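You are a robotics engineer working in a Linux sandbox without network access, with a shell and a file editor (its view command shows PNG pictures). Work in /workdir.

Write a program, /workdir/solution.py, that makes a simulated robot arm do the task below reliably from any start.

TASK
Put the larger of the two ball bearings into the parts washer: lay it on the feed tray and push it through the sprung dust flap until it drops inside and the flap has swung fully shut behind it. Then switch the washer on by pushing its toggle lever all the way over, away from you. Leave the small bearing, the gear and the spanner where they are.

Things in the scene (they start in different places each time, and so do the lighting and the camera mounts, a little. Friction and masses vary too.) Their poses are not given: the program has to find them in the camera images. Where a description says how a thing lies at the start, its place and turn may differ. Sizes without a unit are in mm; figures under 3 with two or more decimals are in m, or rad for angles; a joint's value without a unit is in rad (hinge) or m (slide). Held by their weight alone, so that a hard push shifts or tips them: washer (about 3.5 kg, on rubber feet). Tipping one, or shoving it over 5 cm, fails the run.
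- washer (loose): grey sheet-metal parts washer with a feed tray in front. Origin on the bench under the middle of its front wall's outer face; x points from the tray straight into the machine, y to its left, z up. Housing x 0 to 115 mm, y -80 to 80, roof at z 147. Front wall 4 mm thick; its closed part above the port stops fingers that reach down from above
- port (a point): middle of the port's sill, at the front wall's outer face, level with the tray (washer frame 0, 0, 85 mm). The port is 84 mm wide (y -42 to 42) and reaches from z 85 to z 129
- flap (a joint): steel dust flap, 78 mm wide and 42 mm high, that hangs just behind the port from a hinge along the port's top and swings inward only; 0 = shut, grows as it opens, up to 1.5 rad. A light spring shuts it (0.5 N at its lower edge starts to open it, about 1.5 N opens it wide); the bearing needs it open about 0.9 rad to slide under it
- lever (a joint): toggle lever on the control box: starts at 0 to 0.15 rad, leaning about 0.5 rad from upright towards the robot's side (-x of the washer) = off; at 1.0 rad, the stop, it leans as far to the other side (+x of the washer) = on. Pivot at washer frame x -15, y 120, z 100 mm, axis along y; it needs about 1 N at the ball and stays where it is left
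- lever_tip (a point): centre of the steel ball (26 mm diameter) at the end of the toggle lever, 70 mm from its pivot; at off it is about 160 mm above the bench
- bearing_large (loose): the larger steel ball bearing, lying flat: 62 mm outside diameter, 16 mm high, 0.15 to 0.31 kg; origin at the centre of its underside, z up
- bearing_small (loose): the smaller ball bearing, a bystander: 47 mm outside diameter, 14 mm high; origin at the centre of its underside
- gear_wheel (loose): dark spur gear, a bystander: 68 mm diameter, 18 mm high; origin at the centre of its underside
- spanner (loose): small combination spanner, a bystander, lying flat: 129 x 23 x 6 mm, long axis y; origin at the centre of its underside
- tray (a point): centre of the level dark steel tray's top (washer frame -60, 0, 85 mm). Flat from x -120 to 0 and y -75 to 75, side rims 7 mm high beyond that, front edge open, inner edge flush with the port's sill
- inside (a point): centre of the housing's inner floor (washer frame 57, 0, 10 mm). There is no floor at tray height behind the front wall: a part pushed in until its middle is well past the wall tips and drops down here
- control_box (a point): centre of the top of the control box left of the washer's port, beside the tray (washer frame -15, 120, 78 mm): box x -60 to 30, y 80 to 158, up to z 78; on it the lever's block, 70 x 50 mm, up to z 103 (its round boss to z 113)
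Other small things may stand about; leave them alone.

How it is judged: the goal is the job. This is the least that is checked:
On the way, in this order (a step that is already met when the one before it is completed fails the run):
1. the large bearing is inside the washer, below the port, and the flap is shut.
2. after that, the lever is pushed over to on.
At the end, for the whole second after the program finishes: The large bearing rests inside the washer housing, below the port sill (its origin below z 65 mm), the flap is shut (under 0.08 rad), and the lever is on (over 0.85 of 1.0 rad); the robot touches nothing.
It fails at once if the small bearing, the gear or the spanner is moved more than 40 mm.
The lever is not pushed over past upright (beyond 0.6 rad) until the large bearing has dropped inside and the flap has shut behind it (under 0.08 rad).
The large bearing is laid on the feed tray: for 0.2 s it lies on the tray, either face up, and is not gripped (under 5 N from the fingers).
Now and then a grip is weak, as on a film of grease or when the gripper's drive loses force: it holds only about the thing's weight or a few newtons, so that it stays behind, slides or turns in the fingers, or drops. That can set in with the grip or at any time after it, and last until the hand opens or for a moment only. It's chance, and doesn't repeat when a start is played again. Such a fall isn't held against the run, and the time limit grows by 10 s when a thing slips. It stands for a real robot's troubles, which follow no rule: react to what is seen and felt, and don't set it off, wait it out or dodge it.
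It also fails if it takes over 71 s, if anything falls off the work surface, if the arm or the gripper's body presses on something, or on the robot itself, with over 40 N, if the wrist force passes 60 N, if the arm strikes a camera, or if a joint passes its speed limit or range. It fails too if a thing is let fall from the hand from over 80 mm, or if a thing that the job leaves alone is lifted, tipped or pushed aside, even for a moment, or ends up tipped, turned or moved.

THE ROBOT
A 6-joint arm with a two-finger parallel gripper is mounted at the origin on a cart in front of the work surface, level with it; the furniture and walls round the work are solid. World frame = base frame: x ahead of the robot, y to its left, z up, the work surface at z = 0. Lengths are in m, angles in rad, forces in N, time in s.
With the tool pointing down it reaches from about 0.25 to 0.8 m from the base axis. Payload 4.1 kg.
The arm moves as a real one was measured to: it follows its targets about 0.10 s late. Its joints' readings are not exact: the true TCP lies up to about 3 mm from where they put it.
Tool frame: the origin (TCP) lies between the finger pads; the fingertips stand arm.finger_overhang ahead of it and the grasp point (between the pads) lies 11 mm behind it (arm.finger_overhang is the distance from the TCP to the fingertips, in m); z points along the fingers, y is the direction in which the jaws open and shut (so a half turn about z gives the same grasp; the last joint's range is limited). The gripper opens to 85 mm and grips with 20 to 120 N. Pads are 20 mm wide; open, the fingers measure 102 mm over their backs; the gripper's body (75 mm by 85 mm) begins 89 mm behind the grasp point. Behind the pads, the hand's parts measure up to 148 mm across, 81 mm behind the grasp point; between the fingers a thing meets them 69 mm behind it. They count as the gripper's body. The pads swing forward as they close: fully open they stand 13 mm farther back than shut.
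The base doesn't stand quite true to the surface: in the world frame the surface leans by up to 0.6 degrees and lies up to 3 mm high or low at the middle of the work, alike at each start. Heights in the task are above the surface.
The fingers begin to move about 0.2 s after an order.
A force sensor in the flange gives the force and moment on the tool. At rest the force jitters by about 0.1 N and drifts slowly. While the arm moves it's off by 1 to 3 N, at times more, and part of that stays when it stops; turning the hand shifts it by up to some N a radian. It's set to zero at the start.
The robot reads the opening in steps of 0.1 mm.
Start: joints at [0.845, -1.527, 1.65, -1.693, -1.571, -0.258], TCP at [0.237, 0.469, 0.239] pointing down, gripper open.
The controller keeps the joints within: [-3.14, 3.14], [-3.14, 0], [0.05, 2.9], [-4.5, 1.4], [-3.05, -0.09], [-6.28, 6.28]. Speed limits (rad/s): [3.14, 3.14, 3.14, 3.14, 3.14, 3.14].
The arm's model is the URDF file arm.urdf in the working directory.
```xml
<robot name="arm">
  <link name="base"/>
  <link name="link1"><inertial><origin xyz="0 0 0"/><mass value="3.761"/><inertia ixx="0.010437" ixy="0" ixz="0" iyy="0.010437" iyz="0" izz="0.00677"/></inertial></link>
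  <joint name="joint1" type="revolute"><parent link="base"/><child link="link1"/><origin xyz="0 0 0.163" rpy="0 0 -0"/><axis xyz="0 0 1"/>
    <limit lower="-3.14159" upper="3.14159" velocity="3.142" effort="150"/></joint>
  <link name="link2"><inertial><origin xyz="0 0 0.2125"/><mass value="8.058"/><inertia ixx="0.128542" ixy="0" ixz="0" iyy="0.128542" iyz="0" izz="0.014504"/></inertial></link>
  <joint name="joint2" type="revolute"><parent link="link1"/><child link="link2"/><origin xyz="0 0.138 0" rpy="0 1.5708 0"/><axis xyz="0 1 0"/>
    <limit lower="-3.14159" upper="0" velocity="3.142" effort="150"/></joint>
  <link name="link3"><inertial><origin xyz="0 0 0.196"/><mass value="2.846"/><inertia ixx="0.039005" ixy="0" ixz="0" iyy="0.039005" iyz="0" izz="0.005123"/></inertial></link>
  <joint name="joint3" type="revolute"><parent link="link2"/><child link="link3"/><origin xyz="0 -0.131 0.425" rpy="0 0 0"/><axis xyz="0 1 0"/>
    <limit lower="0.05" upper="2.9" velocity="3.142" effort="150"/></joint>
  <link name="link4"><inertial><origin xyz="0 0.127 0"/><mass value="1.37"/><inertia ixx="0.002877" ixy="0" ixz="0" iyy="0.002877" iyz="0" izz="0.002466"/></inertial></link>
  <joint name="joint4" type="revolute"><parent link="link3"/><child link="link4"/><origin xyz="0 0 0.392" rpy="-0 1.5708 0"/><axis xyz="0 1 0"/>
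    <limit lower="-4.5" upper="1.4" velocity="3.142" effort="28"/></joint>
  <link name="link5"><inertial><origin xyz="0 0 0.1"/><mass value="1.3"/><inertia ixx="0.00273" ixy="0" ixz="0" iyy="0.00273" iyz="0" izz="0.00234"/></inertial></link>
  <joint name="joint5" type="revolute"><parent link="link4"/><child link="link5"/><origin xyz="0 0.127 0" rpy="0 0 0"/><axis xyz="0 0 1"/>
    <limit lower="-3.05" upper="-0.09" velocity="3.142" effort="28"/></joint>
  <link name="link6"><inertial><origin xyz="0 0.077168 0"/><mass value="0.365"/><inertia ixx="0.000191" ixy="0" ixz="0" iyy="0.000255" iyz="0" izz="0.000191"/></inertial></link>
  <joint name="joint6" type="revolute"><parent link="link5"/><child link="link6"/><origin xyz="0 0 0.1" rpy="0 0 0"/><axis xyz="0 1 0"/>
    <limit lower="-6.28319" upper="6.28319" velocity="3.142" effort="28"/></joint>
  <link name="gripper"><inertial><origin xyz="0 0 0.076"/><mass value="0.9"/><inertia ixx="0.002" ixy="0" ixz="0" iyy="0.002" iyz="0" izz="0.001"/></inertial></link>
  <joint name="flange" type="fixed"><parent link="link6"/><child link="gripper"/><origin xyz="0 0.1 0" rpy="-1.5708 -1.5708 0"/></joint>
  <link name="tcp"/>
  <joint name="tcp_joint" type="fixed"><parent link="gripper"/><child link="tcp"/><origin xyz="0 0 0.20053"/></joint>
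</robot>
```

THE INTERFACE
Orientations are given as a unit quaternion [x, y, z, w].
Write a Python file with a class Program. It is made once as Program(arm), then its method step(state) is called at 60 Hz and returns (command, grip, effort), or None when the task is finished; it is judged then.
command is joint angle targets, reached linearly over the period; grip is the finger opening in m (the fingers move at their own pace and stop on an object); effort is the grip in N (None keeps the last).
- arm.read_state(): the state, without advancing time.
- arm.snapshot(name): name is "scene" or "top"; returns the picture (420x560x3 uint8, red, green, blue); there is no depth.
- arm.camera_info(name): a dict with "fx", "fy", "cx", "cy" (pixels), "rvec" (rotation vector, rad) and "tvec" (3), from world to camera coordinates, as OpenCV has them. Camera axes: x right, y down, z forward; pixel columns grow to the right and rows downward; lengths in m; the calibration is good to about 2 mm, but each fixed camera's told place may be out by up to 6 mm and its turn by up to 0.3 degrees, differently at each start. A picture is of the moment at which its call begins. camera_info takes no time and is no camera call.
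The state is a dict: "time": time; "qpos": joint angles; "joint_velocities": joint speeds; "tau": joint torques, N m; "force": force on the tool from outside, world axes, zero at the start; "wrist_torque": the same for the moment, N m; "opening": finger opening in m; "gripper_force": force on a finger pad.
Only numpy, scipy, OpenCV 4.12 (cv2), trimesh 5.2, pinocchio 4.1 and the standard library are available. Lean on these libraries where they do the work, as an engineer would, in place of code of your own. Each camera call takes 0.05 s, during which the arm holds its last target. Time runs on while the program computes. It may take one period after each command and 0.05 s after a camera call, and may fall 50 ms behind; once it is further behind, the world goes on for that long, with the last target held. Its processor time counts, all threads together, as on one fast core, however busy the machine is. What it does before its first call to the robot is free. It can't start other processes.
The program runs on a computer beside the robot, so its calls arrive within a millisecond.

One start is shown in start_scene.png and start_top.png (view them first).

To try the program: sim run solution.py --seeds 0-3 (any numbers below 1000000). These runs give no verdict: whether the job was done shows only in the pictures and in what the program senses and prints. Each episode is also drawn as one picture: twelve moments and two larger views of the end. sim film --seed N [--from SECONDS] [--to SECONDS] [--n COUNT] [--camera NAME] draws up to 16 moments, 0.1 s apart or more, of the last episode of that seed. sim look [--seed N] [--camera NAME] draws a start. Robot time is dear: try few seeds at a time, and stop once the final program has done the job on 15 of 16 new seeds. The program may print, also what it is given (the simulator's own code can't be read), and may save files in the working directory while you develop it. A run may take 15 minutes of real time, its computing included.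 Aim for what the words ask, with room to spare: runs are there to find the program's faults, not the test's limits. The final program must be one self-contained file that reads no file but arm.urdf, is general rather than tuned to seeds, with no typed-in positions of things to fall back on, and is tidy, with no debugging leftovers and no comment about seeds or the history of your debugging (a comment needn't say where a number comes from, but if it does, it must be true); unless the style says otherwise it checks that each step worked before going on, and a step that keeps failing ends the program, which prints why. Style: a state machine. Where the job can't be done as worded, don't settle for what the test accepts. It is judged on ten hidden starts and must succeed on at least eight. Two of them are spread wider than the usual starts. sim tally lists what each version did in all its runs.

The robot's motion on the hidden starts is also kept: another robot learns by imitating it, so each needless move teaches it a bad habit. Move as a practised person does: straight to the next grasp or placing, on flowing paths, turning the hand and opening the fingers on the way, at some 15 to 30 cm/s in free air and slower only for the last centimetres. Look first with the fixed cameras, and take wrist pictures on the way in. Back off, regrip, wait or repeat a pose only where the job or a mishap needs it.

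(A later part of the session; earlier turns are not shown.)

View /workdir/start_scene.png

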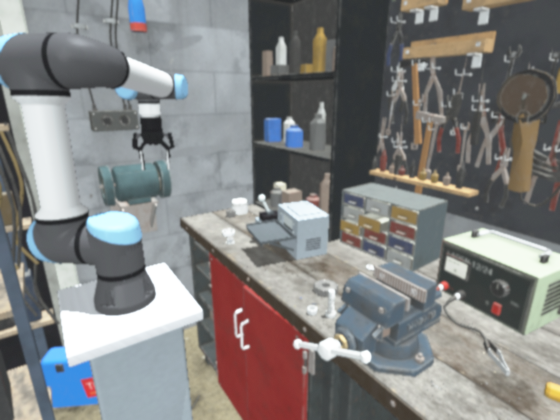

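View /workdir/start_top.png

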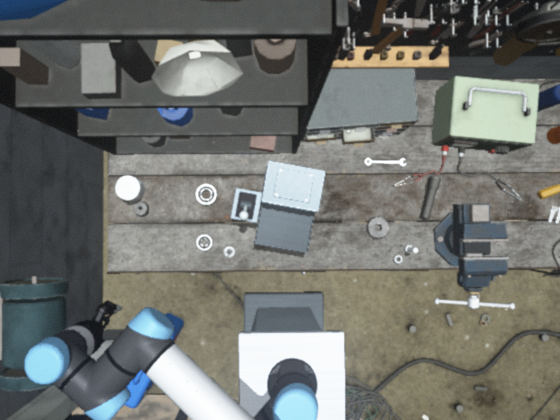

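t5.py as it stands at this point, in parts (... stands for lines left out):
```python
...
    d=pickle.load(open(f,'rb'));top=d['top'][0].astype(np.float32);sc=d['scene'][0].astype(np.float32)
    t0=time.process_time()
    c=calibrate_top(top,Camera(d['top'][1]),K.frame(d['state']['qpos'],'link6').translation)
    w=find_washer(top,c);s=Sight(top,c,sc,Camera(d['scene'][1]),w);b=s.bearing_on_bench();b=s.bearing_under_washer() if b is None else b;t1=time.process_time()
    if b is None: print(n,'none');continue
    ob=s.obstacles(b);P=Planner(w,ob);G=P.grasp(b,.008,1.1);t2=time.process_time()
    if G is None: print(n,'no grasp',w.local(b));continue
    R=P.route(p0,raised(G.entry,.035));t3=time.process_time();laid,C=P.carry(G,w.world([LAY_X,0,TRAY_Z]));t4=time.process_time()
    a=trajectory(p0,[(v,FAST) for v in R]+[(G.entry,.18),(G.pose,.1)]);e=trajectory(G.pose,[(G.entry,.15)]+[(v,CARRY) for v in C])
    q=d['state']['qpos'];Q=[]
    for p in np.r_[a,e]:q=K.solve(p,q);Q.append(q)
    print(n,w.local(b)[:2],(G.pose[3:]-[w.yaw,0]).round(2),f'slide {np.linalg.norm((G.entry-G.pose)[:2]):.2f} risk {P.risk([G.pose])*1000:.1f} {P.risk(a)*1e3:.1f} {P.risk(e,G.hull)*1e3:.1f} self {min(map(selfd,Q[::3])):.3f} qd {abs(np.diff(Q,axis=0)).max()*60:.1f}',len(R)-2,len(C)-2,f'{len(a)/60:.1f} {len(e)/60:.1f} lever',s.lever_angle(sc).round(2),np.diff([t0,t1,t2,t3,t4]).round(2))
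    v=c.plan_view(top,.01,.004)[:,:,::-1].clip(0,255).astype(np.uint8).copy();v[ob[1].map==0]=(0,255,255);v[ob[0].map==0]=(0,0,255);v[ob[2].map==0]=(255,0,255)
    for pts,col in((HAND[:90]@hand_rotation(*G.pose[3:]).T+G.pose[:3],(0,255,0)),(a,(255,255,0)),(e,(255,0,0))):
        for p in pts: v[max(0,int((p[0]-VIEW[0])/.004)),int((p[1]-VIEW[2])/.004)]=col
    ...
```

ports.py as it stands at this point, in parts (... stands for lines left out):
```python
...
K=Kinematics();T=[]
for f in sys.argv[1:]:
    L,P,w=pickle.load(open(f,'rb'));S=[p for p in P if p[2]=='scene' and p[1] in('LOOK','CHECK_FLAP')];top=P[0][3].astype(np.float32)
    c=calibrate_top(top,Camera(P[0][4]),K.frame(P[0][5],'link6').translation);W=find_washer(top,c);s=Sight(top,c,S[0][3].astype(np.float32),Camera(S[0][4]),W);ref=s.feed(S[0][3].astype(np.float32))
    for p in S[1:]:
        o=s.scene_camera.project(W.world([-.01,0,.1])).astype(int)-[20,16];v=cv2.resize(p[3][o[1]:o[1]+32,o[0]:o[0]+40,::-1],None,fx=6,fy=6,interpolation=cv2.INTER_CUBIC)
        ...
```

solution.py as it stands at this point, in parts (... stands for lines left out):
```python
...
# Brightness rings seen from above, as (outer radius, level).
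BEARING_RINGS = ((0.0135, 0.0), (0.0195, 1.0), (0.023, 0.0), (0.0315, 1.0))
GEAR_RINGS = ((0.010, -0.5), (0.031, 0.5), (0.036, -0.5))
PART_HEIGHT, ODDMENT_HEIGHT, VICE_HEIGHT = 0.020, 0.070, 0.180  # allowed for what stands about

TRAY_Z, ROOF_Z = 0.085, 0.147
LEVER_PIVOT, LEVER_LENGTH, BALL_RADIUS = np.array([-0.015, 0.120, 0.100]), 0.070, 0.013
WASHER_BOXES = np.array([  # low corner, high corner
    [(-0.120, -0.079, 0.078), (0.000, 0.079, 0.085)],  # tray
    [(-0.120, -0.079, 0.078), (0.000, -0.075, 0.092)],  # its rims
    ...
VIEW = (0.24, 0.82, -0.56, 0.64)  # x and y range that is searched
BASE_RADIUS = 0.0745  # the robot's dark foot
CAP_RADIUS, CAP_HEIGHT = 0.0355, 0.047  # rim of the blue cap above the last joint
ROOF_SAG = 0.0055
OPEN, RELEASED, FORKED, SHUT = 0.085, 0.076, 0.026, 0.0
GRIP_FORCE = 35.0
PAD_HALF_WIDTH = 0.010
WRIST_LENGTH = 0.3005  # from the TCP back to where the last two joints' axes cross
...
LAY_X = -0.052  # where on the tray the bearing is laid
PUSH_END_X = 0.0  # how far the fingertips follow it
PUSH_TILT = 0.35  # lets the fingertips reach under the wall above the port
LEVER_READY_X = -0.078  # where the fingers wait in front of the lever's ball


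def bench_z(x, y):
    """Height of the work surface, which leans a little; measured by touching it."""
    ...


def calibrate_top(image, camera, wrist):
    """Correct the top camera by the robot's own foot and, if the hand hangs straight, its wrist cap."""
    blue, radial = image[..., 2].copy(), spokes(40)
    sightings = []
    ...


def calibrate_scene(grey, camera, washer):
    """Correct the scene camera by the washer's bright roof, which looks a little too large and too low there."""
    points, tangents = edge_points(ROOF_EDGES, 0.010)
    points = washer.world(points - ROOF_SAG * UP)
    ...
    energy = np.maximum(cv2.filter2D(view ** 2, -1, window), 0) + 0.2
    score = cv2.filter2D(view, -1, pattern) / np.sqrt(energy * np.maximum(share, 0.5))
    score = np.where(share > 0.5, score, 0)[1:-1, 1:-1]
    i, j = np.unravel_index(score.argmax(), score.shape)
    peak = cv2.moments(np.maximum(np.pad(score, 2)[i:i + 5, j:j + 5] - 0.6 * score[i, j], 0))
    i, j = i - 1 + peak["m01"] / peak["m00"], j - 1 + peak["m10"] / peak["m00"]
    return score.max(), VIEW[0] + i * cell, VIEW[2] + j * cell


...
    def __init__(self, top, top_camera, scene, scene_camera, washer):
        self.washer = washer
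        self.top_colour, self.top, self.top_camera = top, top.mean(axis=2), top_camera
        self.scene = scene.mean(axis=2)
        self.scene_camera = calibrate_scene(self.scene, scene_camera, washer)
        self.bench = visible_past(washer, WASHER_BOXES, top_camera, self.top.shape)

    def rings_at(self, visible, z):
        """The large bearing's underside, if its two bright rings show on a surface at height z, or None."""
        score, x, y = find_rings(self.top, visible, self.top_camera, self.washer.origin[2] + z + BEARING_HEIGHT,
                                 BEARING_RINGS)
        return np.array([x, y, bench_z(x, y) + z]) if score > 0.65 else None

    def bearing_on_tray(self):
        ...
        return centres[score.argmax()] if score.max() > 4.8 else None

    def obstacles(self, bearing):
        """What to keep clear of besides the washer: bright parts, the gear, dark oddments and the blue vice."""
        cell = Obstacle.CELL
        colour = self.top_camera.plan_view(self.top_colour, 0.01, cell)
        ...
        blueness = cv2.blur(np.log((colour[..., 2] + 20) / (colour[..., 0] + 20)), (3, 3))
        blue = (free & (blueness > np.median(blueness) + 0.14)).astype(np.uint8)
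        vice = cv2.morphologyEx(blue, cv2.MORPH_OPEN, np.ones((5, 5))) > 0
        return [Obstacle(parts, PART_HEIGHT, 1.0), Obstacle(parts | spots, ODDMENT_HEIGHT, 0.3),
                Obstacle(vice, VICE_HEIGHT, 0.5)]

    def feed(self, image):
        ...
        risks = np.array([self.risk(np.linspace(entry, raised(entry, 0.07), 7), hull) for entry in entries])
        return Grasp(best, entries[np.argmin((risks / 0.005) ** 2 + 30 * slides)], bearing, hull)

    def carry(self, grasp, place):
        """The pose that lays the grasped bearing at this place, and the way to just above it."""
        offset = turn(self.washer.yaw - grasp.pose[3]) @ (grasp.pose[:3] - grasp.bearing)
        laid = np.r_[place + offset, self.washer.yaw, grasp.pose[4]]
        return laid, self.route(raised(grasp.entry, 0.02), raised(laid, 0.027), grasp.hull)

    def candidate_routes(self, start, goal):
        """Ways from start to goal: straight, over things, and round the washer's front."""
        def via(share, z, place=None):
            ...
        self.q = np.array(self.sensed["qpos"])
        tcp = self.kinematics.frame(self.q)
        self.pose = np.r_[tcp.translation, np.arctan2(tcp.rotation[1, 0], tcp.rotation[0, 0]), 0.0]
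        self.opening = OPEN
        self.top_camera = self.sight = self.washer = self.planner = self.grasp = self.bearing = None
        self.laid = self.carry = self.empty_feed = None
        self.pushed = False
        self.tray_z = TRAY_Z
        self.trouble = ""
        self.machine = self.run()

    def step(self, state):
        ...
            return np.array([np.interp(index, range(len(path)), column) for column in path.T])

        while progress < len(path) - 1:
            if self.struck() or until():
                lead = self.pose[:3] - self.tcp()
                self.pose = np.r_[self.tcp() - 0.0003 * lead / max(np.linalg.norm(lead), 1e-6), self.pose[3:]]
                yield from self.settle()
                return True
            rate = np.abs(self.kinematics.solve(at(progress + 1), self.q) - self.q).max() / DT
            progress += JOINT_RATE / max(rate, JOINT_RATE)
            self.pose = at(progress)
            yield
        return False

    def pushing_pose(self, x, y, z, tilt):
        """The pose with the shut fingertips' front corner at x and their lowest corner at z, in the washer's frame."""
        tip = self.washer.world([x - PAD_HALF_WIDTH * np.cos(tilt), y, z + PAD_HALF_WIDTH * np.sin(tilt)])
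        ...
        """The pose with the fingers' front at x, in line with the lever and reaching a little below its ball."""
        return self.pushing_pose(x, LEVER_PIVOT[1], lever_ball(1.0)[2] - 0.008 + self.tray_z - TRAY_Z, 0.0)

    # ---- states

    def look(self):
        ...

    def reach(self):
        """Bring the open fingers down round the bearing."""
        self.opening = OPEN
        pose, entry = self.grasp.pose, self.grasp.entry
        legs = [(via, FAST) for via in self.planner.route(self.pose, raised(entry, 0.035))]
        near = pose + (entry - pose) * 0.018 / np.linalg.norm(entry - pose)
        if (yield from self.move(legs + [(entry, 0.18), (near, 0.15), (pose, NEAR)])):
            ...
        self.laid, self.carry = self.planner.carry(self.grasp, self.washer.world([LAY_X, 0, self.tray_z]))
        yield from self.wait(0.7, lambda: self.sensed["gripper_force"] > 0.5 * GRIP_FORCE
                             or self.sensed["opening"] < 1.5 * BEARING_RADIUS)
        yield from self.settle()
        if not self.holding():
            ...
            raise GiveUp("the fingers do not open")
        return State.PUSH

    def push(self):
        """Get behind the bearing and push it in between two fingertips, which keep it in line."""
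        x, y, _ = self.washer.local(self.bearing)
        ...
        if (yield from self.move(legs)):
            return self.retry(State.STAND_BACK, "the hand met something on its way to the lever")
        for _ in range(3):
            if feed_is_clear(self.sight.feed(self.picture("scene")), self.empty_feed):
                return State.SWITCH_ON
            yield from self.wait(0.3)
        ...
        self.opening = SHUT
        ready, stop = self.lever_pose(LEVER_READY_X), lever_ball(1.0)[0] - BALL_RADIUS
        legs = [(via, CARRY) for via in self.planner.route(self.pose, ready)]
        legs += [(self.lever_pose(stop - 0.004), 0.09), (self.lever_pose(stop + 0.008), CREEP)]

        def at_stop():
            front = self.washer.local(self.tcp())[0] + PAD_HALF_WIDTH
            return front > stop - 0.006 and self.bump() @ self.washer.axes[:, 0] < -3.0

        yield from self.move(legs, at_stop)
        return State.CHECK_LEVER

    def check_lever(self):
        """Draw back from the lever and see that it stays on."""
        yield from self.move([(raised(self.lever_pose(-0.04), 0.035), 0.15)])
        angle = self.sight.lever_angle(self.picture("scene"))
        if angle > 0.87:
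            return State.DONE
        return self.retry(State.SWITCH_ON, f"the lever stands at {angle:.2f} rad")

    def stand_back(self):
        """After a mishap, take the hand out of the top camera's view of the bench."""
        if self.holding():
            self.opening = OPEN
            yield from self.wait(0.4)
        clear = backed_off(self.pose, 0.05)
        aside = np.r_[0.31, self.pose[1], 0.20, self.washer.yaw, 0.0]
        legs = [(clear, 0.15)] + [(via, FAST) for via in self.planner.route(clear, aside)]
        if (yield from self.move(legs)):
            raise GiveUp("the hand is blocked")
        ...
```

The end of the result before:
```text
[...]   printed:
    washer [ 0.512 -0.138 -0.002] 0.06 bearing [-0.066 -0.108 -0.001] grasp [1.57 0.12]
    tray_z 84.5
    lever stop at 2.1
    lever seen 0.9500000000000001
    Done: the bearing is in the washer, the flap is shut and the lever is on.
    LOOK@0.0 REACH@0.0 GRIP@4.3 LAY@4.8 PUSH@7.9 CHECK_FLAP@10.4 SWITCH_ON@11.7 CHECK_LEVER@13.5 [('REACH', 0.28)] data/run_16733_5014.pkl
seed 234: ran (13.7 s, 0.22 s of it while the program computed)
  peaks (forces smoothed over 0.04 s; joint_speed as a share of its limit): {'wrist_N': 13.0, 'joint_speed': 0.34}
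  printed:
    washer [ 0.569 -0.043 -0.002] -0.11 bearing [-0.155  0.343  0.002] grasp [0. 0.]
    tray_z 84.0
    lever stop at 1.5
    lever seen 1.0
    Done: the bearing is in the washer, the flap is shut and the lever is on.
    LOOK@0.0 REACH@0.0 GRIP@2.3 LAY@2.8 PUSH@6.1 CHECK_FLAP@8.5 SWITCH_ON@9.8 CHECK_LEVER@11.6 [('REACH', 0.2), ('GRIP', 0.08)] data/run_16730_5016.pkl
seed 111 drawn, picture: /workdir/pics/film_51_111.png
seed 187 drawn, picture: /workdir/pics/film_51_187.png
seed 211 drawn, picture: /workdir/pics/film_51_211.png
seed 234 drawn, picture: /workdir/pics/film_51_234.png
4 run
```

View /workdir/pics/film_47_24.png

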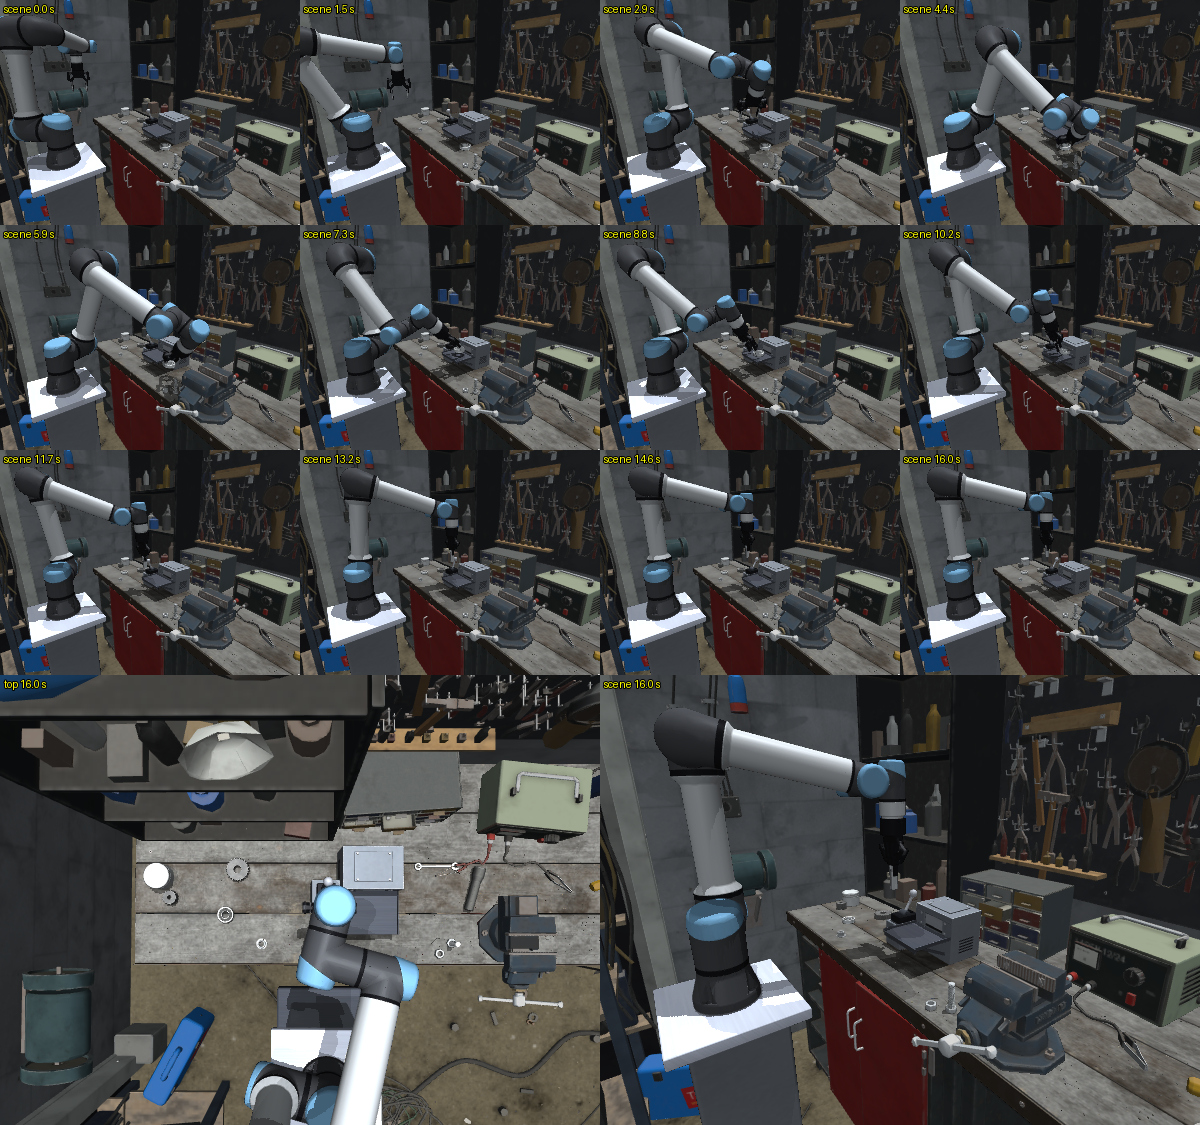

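```bash
cd /workdir; python - <<'E'
s=open('solution.py').read()
def rep(a,b):
    global s
    assert s.count(a)==1,a
    s=s.replace(a,b)
def between(a,b,new):
    global s
    i=s.index(a);j=s.index(b,i);s=s[:i]+new+s[j:]
rep("ROOF_SAG = 0.0055\nOPEN, RELEASED, FORKED, SHUT = 0.085, 0.076, 0.026, 0.0\n","OPEN, RELEASED, CLAMPED, FORKED, SHUT = 0.085, 0.076, 0.044, 0.026, 0.0  # finger openings\n")
rep("TRAY_Z, ROOF_Z = 0.085, 0.147\n","TRAY_Z, ROOF_Z = 0.085, 0.147\nROOF_SAG = 0.0055  # how much lower the bright roof looks from the scene camera\n")
rep("PART_HEIGHT, ODDMENT_HEIGHT, VICE_HEIGHT = 0.020, 0.070, 0.180  # allowed for what stands about","PART_HEIGHT, ODDMENT_HEIGHT, VICE_HEIGHT, SHELF_HEIGHT = 0.02, 0.07, 0.18, 1.0  # allowed for what stands about")
rep("foot and, if the hand hangs straight, its wrist cap.","foot and the wrist cap of its upright hand.")
rep("which looks a little too large and too low there.","which looks a pixel too large there.")
rep("""    i, j = np.unravel_index(score.argmax(), score.shape)
""","""    i, j = np.unravel_index(score.argmax(), score.shape)
    if score[i, j] <= 0:
        return 0.0, VIEW[0], VIEW[2]
""")
rep("score > 0.65","score > 0.62")
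rep("""        self.scene = scene.mean(axis=2)
        self.scene_camera = calibrate_scene(self.scene, scene_camera, washer)
""","""        self.scene, self.scene_camera = scene.mean(axis=2), scene_camera
""")
rep("bright parts, the gear, dark oddments and the blue vice.","bright parts, gear, dark oddments, blue vice, shelf.")
rep("""        return [Obstacle(parts, PART_HEIGHT, 1.0), Obstacle(parts | spots, ODDMENT_HEIGHT, 0.3),
                Obstacle(vice, VICE_HEIGHT, 0.5)]""","""        dark_rows = np.mean(view < 0.7 * np.median(view), axis=1, where=y > 0, keepdims=True) > 0.65
        shelf = dark_rows & (x > max(bearing[0], self.washer.origin[0]) + BEARING_RADIUS)
        return [Obstacle(parts, PART_HEIGHT, 1.0), Obstacle(parts | spots, ODDMENT_HEIGHT, 0.3),
                Obstacle(vice, VICE_HEIGHT, 0.5), Obstacle(shelf, SHELF_HEIGHT, 0.8)]""")
between("    def carry(self","    def candidate_routes",'''    def carry(self, grasp, start, place):
        """The pose that lays the grasped bearing at this place, and the way from start to just above it."""
        offset = turn(self.washer.yaw - grasp.pose[3]) @ (grasp.pose[:3] - grasp.bearing)
        laid = np.r_[place + offset, self.washer.yaw, grasp.pose[4]]
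        return laid, [start, *self.route(raised(start, 0.02), raised(laid, 0.027), grasp.hull)]

''')
between("        self.top_camera = self.sight","        self.machine =",'''        self.top_camera = self.scene_camera = self.empty_feed = None  # set at the first look
        self.washer = self.sight = self.planner = self.bearing = None
        self.grasp = self.laid = self.carry = None
        self.tray_z = TRAY_Z
        self.pushed = False
        self.stops_felt = 0
        self.trouble = ""
''')
between("            if self.struck() or until():","                yield from self.settle()",'''            if self.struck() or until():
                lead = self.pose[:3] - self.tcp()
                distance = max(np.linalg.norm(lead), 1e-6)
                if self.struck() or distance < 0.01:  # do not press on; a fast free move just coasts to rest
                    self.pose = np.r_[self.tcp() - 0.0003 * lead / distance, self.pose[3:]]
''')
between("    # ---- states","    def push(self)",'''    def survey(self):
        """Take both pictures and find the washer; the first ones also correct the cameras."""
        top, scene = self.picture("top"), self.picture("scene")
        if self.top_camera is None:
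            wrist = self.kinematics.frame(self.sensed["qpos"], "link6").translation
            self.top_camera = calibrate_top(top, Camera(self.arm.camera_info("top")), wrist)
        washer = find_washer(top, self.top_camera) or self.washer
        if washer is None:
            return None
        if self.scene_camera is None:
            self.scene_camera = calibrate_scene(scene.mean(axis=2), Camera(self.arm.camera_info("scene")), washer)
        self.washer, self.sight = washer, Sight(top, self.top_camera, scene, self.scene_camera, washer)
        if self.empty_feed is None:
            self.empty_feed = self.sight.feed(scene)
        return self.sight

    def feed_is_clear(self):
        return feed_is_clear(self.sight.feed(self.picture("scene")), self.empty_feed)

    def plan_carry(self, start):
        self.laid, self.carry = self.planner.carry(self.grasp, start, self.washer.world([LAY_X, 0, TRAY_Z]))

    # ---- states

    def look(self):
        """Find the washer and the bearing, and decide how to go on."""
        for _ in range(4):
            sight = self.survey()
            if sight is not None:
                self.bearing = sight.bearing_on_tray() if self.pushed else sight.bearing()
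                if self.bearing is not None or self.pushed:
                    break
            yield from self.wait(0.5)
        else:
            raise GiveUp(f"the {'washer' if self.washer is None else 'large bearing'} is nowhere to be seen")
        if self.bearing is None:
            if self.feed_is_clear():
                return State.SWITCH_ON
            self.bearing = self.washer.world([-0.025, 0, TRAY_Z])  # stuck in the port, under the roof
        self.planner = Planner(self.washer, sight.obstacles(self.bearing))
        x, y, z = self.washer.local(self.bearing)
        if z > TRAY_Z / 2 and x > -0.09 and abs(y) < 0.02:
            return State.PUSH
        self.pushed = False
        self.grasp = self.planner.grasp(self.bearing, self.arm.finger_overhang, self.pose[3])
        if self.grasp is None:
            raise GiveUp("the hand has no room to grasp the bearing")
        return State.REACH

    def reach(self):
        """Bring the open fingers down round the bearing."""
        self.opening = OPEN
        pose, entry = self.grasp.pose, self.grasp.entry
        legs = [(via, FAST) for via in self.planner.route(self.pose, raised(entry, 0.035))]
        near = pose + (entry - pose) * 0.018 / np.linalg.norm(entry - pose)
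        if (yield from self.move(legs + [(entry, 0.18), (near, 0.15), (pose, NEAR)])):
            return self.retry(State.STAND_BACK, "the hand met something on its way to the bearing")
        return State.GRIP

    def grip(self):
        """Close the fingers and check that they hold something of the bearing's size, and firmly."""
        self.opening = CLAMPED
        yield
        self.plan_carry(self.grasp.entry)
        yield from self.wait(0.7, lambda: self.sensed["opening"] < 2 * BEARING_RADIUS - 0.001)
        yield from self.settle()
        if not self.holding():
            return self.retry(State.STAND_BACK, "the fingers missed the bearing")
        if self.sensed["gripper_force"] < 0.4 * GRIP_FORCE:
            yield from self.release()
            return self.retry(State.GRIP, "the grip feels weak")
        return State.LAY

    def lay(self):
        """Carry the bearing to the tray, lower it until it is felt to touch, and let go."""
        laid = self.laid
        legs = [(self.carry[0], 0.15)] + [(via, CARRY) for via in self.carry[1:]]
        legs += [(raised(laid, 0.012), 0.10), (raised(laid, 0.003), 0.04), (raised(laid, -0.008), CREEP)]

        def over_tray():
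            return np.linalg.norm(self.tcp() - laid[:3]) < 0.02

        touched = yield from self.move(legs, lambda: not self.holding() or (over_tray() and self.bump()[2] > 4.0))
        if not self.holding():
            return self.retry(State.STAND_BACK, "the bearing slipped out of the fingers")
        if not (touched and over_tray()):
            self.plan_carry(raised(self.pose, 0.01))
            return self.retry(State.LAY, "the bearing did not come down on the tray")
        self.tray_z = TRAY_Z + np.clip(self.tcp()[2] - laid[2], -0.004, 0.0)
        self.bearing = self.washer.world([LAY_X, 0, self.tray_z])
        yield from self.release()
        return State.PUSH

''')
rep("""    def pushing_pose(self""",'''    def release(self):
        self.opening = RELEASED
        if not (yield from self.wait(1.5, lambda: self.sensed["opening"] > 2 * BEARING_RADIUS + 0.004)):
            raise GiveUp("the fingers do not open")

    def pushing_pose(self''')
rep("if feed_is_clear(self.sight.feed(self.picture(\"scene\")), self.empty_feed):","if self.feed_is_clear():")
rep("""    def rings_at(self""",'''    def bearing(self):
        """The centre of the large bearing's underside, or None."""
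        for search in (self.bearing_on_bench, self.bearing_on_tray, self.bearing_under_washer):
            found = search()
            if found is not None:
                return found
        return None

    def rings_at(self''')
rep("stop - 0.004), 0.09), (self.lever_pose(stop + 0.008)","stop - 0.002), 0.09), (self.lever_pose(stop + 0.009)")
rep("front > stop - 0.006 and","front > stop - 0.005 and")
rep("        yield from self.move(legs, at_stop)\n","""        if (yield from self.move(legs, at_stop)) and at_end():
            self.stops_felt += 1
""")
between("        def at_stop():","        if (yield from self.move(legs, at_stop))",'''        def at_end():
            return self.washer.local(self.tcp())[0] + PAD_HALF_WIDTH > stop - 0.005

        def at_stop():
            return at_end() and self.bump() @ self.washer.axes[:, 0] < -3.0

''')
rep("        if angle > 0.87:\n","        if angle > 0.87 or self.stops_felt > 1:  # the stop, felt twice, outweighs an unclear picture\n")
rep("""        if self.holding():
            self.opening = OPEN
            yield from self.wait(0.4)
        clear = backed_off(self.pose, 0.05)
        aside = np.r_[0.31, self.pose[1], 0.20, self.washer.yaw, 0.0]
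""","""        self.opening = OPEN
        clear = backed_off(self.pose, 0.04)
        aside = np.r_[STAND_BACK_X, max(self.pose[1], self.washer.origin[1] + 0.05), 0.20, self.washer.yaw, 0.0]
""")
rep("LEVER_READY_X = -0.078  # where the fingers wait in front of the lever's ball\n","LEVER_READY_X = -0.078  # where the fingers wait in front of the lever's ball\nSTAND_BACK_X = 0.31  # from the robot's base; there the arm hides nothing from the cameras\n")
open('solution.py','w').write(s)
for f in('t5.py','ports.py'):
    t=open(f).read().replace("Sight(top,c,sc,Camera(d['scene'][1]),w)","Sight(top,c,sc,calibrate_scene(sc.mean(2),Camera(d['scene'][1]),w),w)").replace("P.carry(G,","P.carry(G,G.entry,").replace("v[ob[2].map==0]=(255,0,255)","v[ob[2].map==0]=(255,0,255);v[ob[3].map==0]=(0,128,255)").replace("Camera(S[0][4]),W)","calibrate_scene(S[0][3].astype(np.float32).mean(2),Camera(S[0][4]),W),W)")
    open(f,'w').write(t)
E
OMP_NUM_THREADS=1 python t5.py | cut -c1-130
```

View /workdir/pics/m0.png

View /workdir/pics/film_51_111.png

```text
0 [ 0.009 -0.177] [0. 0.] slide 0.00 risk 0.0 0.0 1.7 self 0.354 qd 0.8 1 3 3.8 1.7 lever 0.1 [0.15 0.06 0.07 0.02]
1 [-0.019  0.342] [0. 0.] slide 0.00 risk 0.0 0.0 0.0 self 0.316 qd 0.6 0 3 2.1 2.5 lever 0.1 [0.12 0.05 0.   0.06]
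2 [-0.079  0.372] [0. 0.] slide 0.00 risk 0.0 0.0 0.0 self 0.318 qd 0.7 0 3 1.8 2.5 lever 0.15 [0.12 0.05 0.   0.06]
3 [-0.053  0.247] [0. 0.] slide 0.00 risk 0.0 0.0 0.0 self 0.347 qd 0.5 0 4 2.5 2.2 lever 0.02 [0.12 0.05 0.   0.05]
4 [-0.078 -0.131] [1.31 0.  ] slide 0.00 risk 0.0 0.0 0.6 self 0.331 qd 1.6 1 3 3.6 1.9 lever 0.12 [0.12 0.05 0.06 0.01]
5 [-0.119  0.322] [0. 0.] slide 0.00 risk 0.0 0.0 1.3 self 0.315 qd 1.0 0 3 1.8 2.3 lever 0.02 [0.14 0.05 0.   0.06]
6 [-0.074  0.222] [-0.52  0.  ] slide 0.00 risk 0.0 0.0 0.3 self 0.349 qd 0.9 0 3 2.3 1.9 lever 0.05 [0.12 0.05 0.   0.04]
7 [-0.037 -0.335] [0. 0.] slide 0.00 risk 0.0 0.0 0.6 self 0.317 qd 0.8 0 2 3.8 2.1 lever 0.05 [0.12 0.05 0.   0.01]
8 [ 0.017 -0.17 ] [0. 0.] slide 0.00 risk 2.4 2.4 4.6 self 0.353 qd 0.8 1 3 4.2 1.8 lever 0.05 [0.12 0.05 0.08 0.02]
9 [-0.008  0.404] [0. 0.] slide 0.00 risk 0.0 0.4 0.0 self 0.303 qd 0.6 1 4 1.9 2.7 lever 0.08 [0.12 0.05 0.   0.06]
10 [0.019 0.4  ] [0.52 0.  ] slide 0.00 risk 1.1 1.9 5.4 self 0.303 qd 0.7 1 3 2.5 2.8 lever 0.08 [0.12 0.05 0.01 0.14]
11 [0.058 0.428] [0. 0.] slide 0.00 risk 0.0 1.0 0.0 self 0.291 qd 0.7 1 4 2.0 3.0 lever 0.18 [0.12 0.05 0.01 0.06]
12 [-0.1    0.301] [0.26 0.  ] slide 0.00 risk 0.0 0.0 0.0 self 0.340 qd 0.6 0 3 1.9 2.2 lever 0.15 [0.12 0.05 0.   0.04]
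13 [0.031 0.397] [0. 0.] slide 0.00 risk 0.0 0.0 0.0 self 0.334 qd 0.5 0 3 2.1 2.8 lever 0.15 [0.12 0.05 0.   0.05]
14 [-0.086  0.287] [0. 0.] slide 0.00 risk 0.0 0.0 0.0 self 0.330 qd 0.6 0 3 2.1 2.1 lever 0.02 [0.12 0.05 0.   0.04]
15 [-0.208  0.26 ] [0. 0.] slide 0.00 risk 0.0 0.0 0.0 self 0.349 qd 0.8 1 3 1.9 2.1 lever 0.12 [0.12 0.05 0.01 0.04]
16 [-0.047  0.332] [0. 0.] slide 0.00 risk 0.0 0.0 0.0 self 0.345 qd 0.5 0 3 2.3 2.4 lever 0.1 [0.12 0.05 0.   0.04]
17 [-0.059  0.295] [0. 0.] slide 0.00 risk 0.0 0.0 1.5 self 0.339 qd 0.5 0 3 2.2 2.2 lever 0.08 [0.13 0.05 0.   0.06]
18 [-0.097  0.224] [0. 0.] slide 0.00 risk 0.0 0.0 0.0 self 0.344 qd 0.5 1 3 2.2 1.9 lever 0.08 [0.12 0.05 0.   0.04]
19 [0.092 0.255] [0. 0.] slide 0.00 risk 0.0 0.0 2.4 self 0.335 qd 0.6 0 3 2.4 2.6 lever 0.0 [0.12 0.04 0.   0.06]
20 [0.028 0.271] [0. 0.] slide 0.00 risk 3.0 3.7 5.1 self 0.330 qd 0.6 0 4 2.4 2.5 lever 0.05 [0.12 0.04 0.   0.07]
21 [-0.135 -0.191] [0. 0.] slide 0.00 risk 0.0 0.0 0.3 self 0.320 qd 0.8 1 3 3.5 1.7 lever 0.12 [0.12 0.04 0.02 0.01]
22 [0.077 0.383] [0. 0.] slide 0.00 risk 0.0 0.0 0.0 self 0.328 qd 0.6 0 3 2.4 2.9 lever 0.05 [0.11 0.05 0.   0.05]
23 [-0.038  0.383] [1.05 0.  ] slide 0.00 risk 0.6 1.8 5.4 self 0.342 qd 0.6 1 4 2.3 2.7 lever 0.08 [0.12 0.05 0.   0.12]
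24 [-0.064 -0.068] [1.31 0.8 ] slide 0.06 risk 10.3 12.5 11.3 self 0.202 qd 2.4 1 3 4.2 2.2 lever 0.08 [0.21 0.15 0.05 0.02]
25 [0.159 0.404] [0. 0.] slide 0.00 risk 0.0 0.0 0.0 self 0.304 qd 0.7 0 3 2.5 3.2 lever 0.18 [0.12 0.05 0.   0.06]
26 [-0.101  0.272] [0. 0.] slide 0.00 risk 0.0 0.0 0.0 self 0.328 qd 0.6 1 3 2.2 2.0 lever 0.02 [0.12 0.05 0.   0.04]
27 [-0.063  0.461] [0. 0.] slide 0.00 risk 0.0 0.0 0.0 self 0.315 qd 0.6 0 3 2.0 2.9 lever 0.2 [0.13 0.05 0.   0.07]
28 [0.043 0.277] [0. 0.] slide 0.00 risk 0.0 0.0 0.6 self 0.352 qd 0.6 0 3 2.4 2.6 lever 0.02 [0.13 0.05 0.   0.06]
29 [-0.076 -0.042] [0.   1.15] slide 0.09 risk 14.3 19.5 17.7 self 0.136 qd 3.5 1 3 4.3 1.9 lever 0.08 [0.24 0.13 0.03 0.02]
30 [-0.06  -0.094] [1.31 0.57] slide 0.04 risk 4.0 5.6 5.5 self 0.228 qd 2.1 2 3 4.0 2.0 lever 0.05 [0.21 0.08 0.06 0.01]
31 [ 0.035 -0.373] [0. 0.] slide 0.00 risk 0.0 0.0 0.0 self 0.329 qd 0.7 0 2 3.8 2.4 lever 0.02 [0.12 0.05 0.   0.01]
32 [-0.066 -0.108] [1.57 0.12] slide 0.02 risk 2.4 2.4 2.4 self 0.340 qd 1.6 2 3 4.0 2.2 lever 0.02 [0.12 0.06 0.07 0.02]
33 [-0.155  0.343] [0. 0.] slide 0.00 risk 0.0 0.1 0.0 self 0.346 qd 0.7 1 3 1.9 2.4 lever 0.08 [0.12 0.05 0.   0.05]
```

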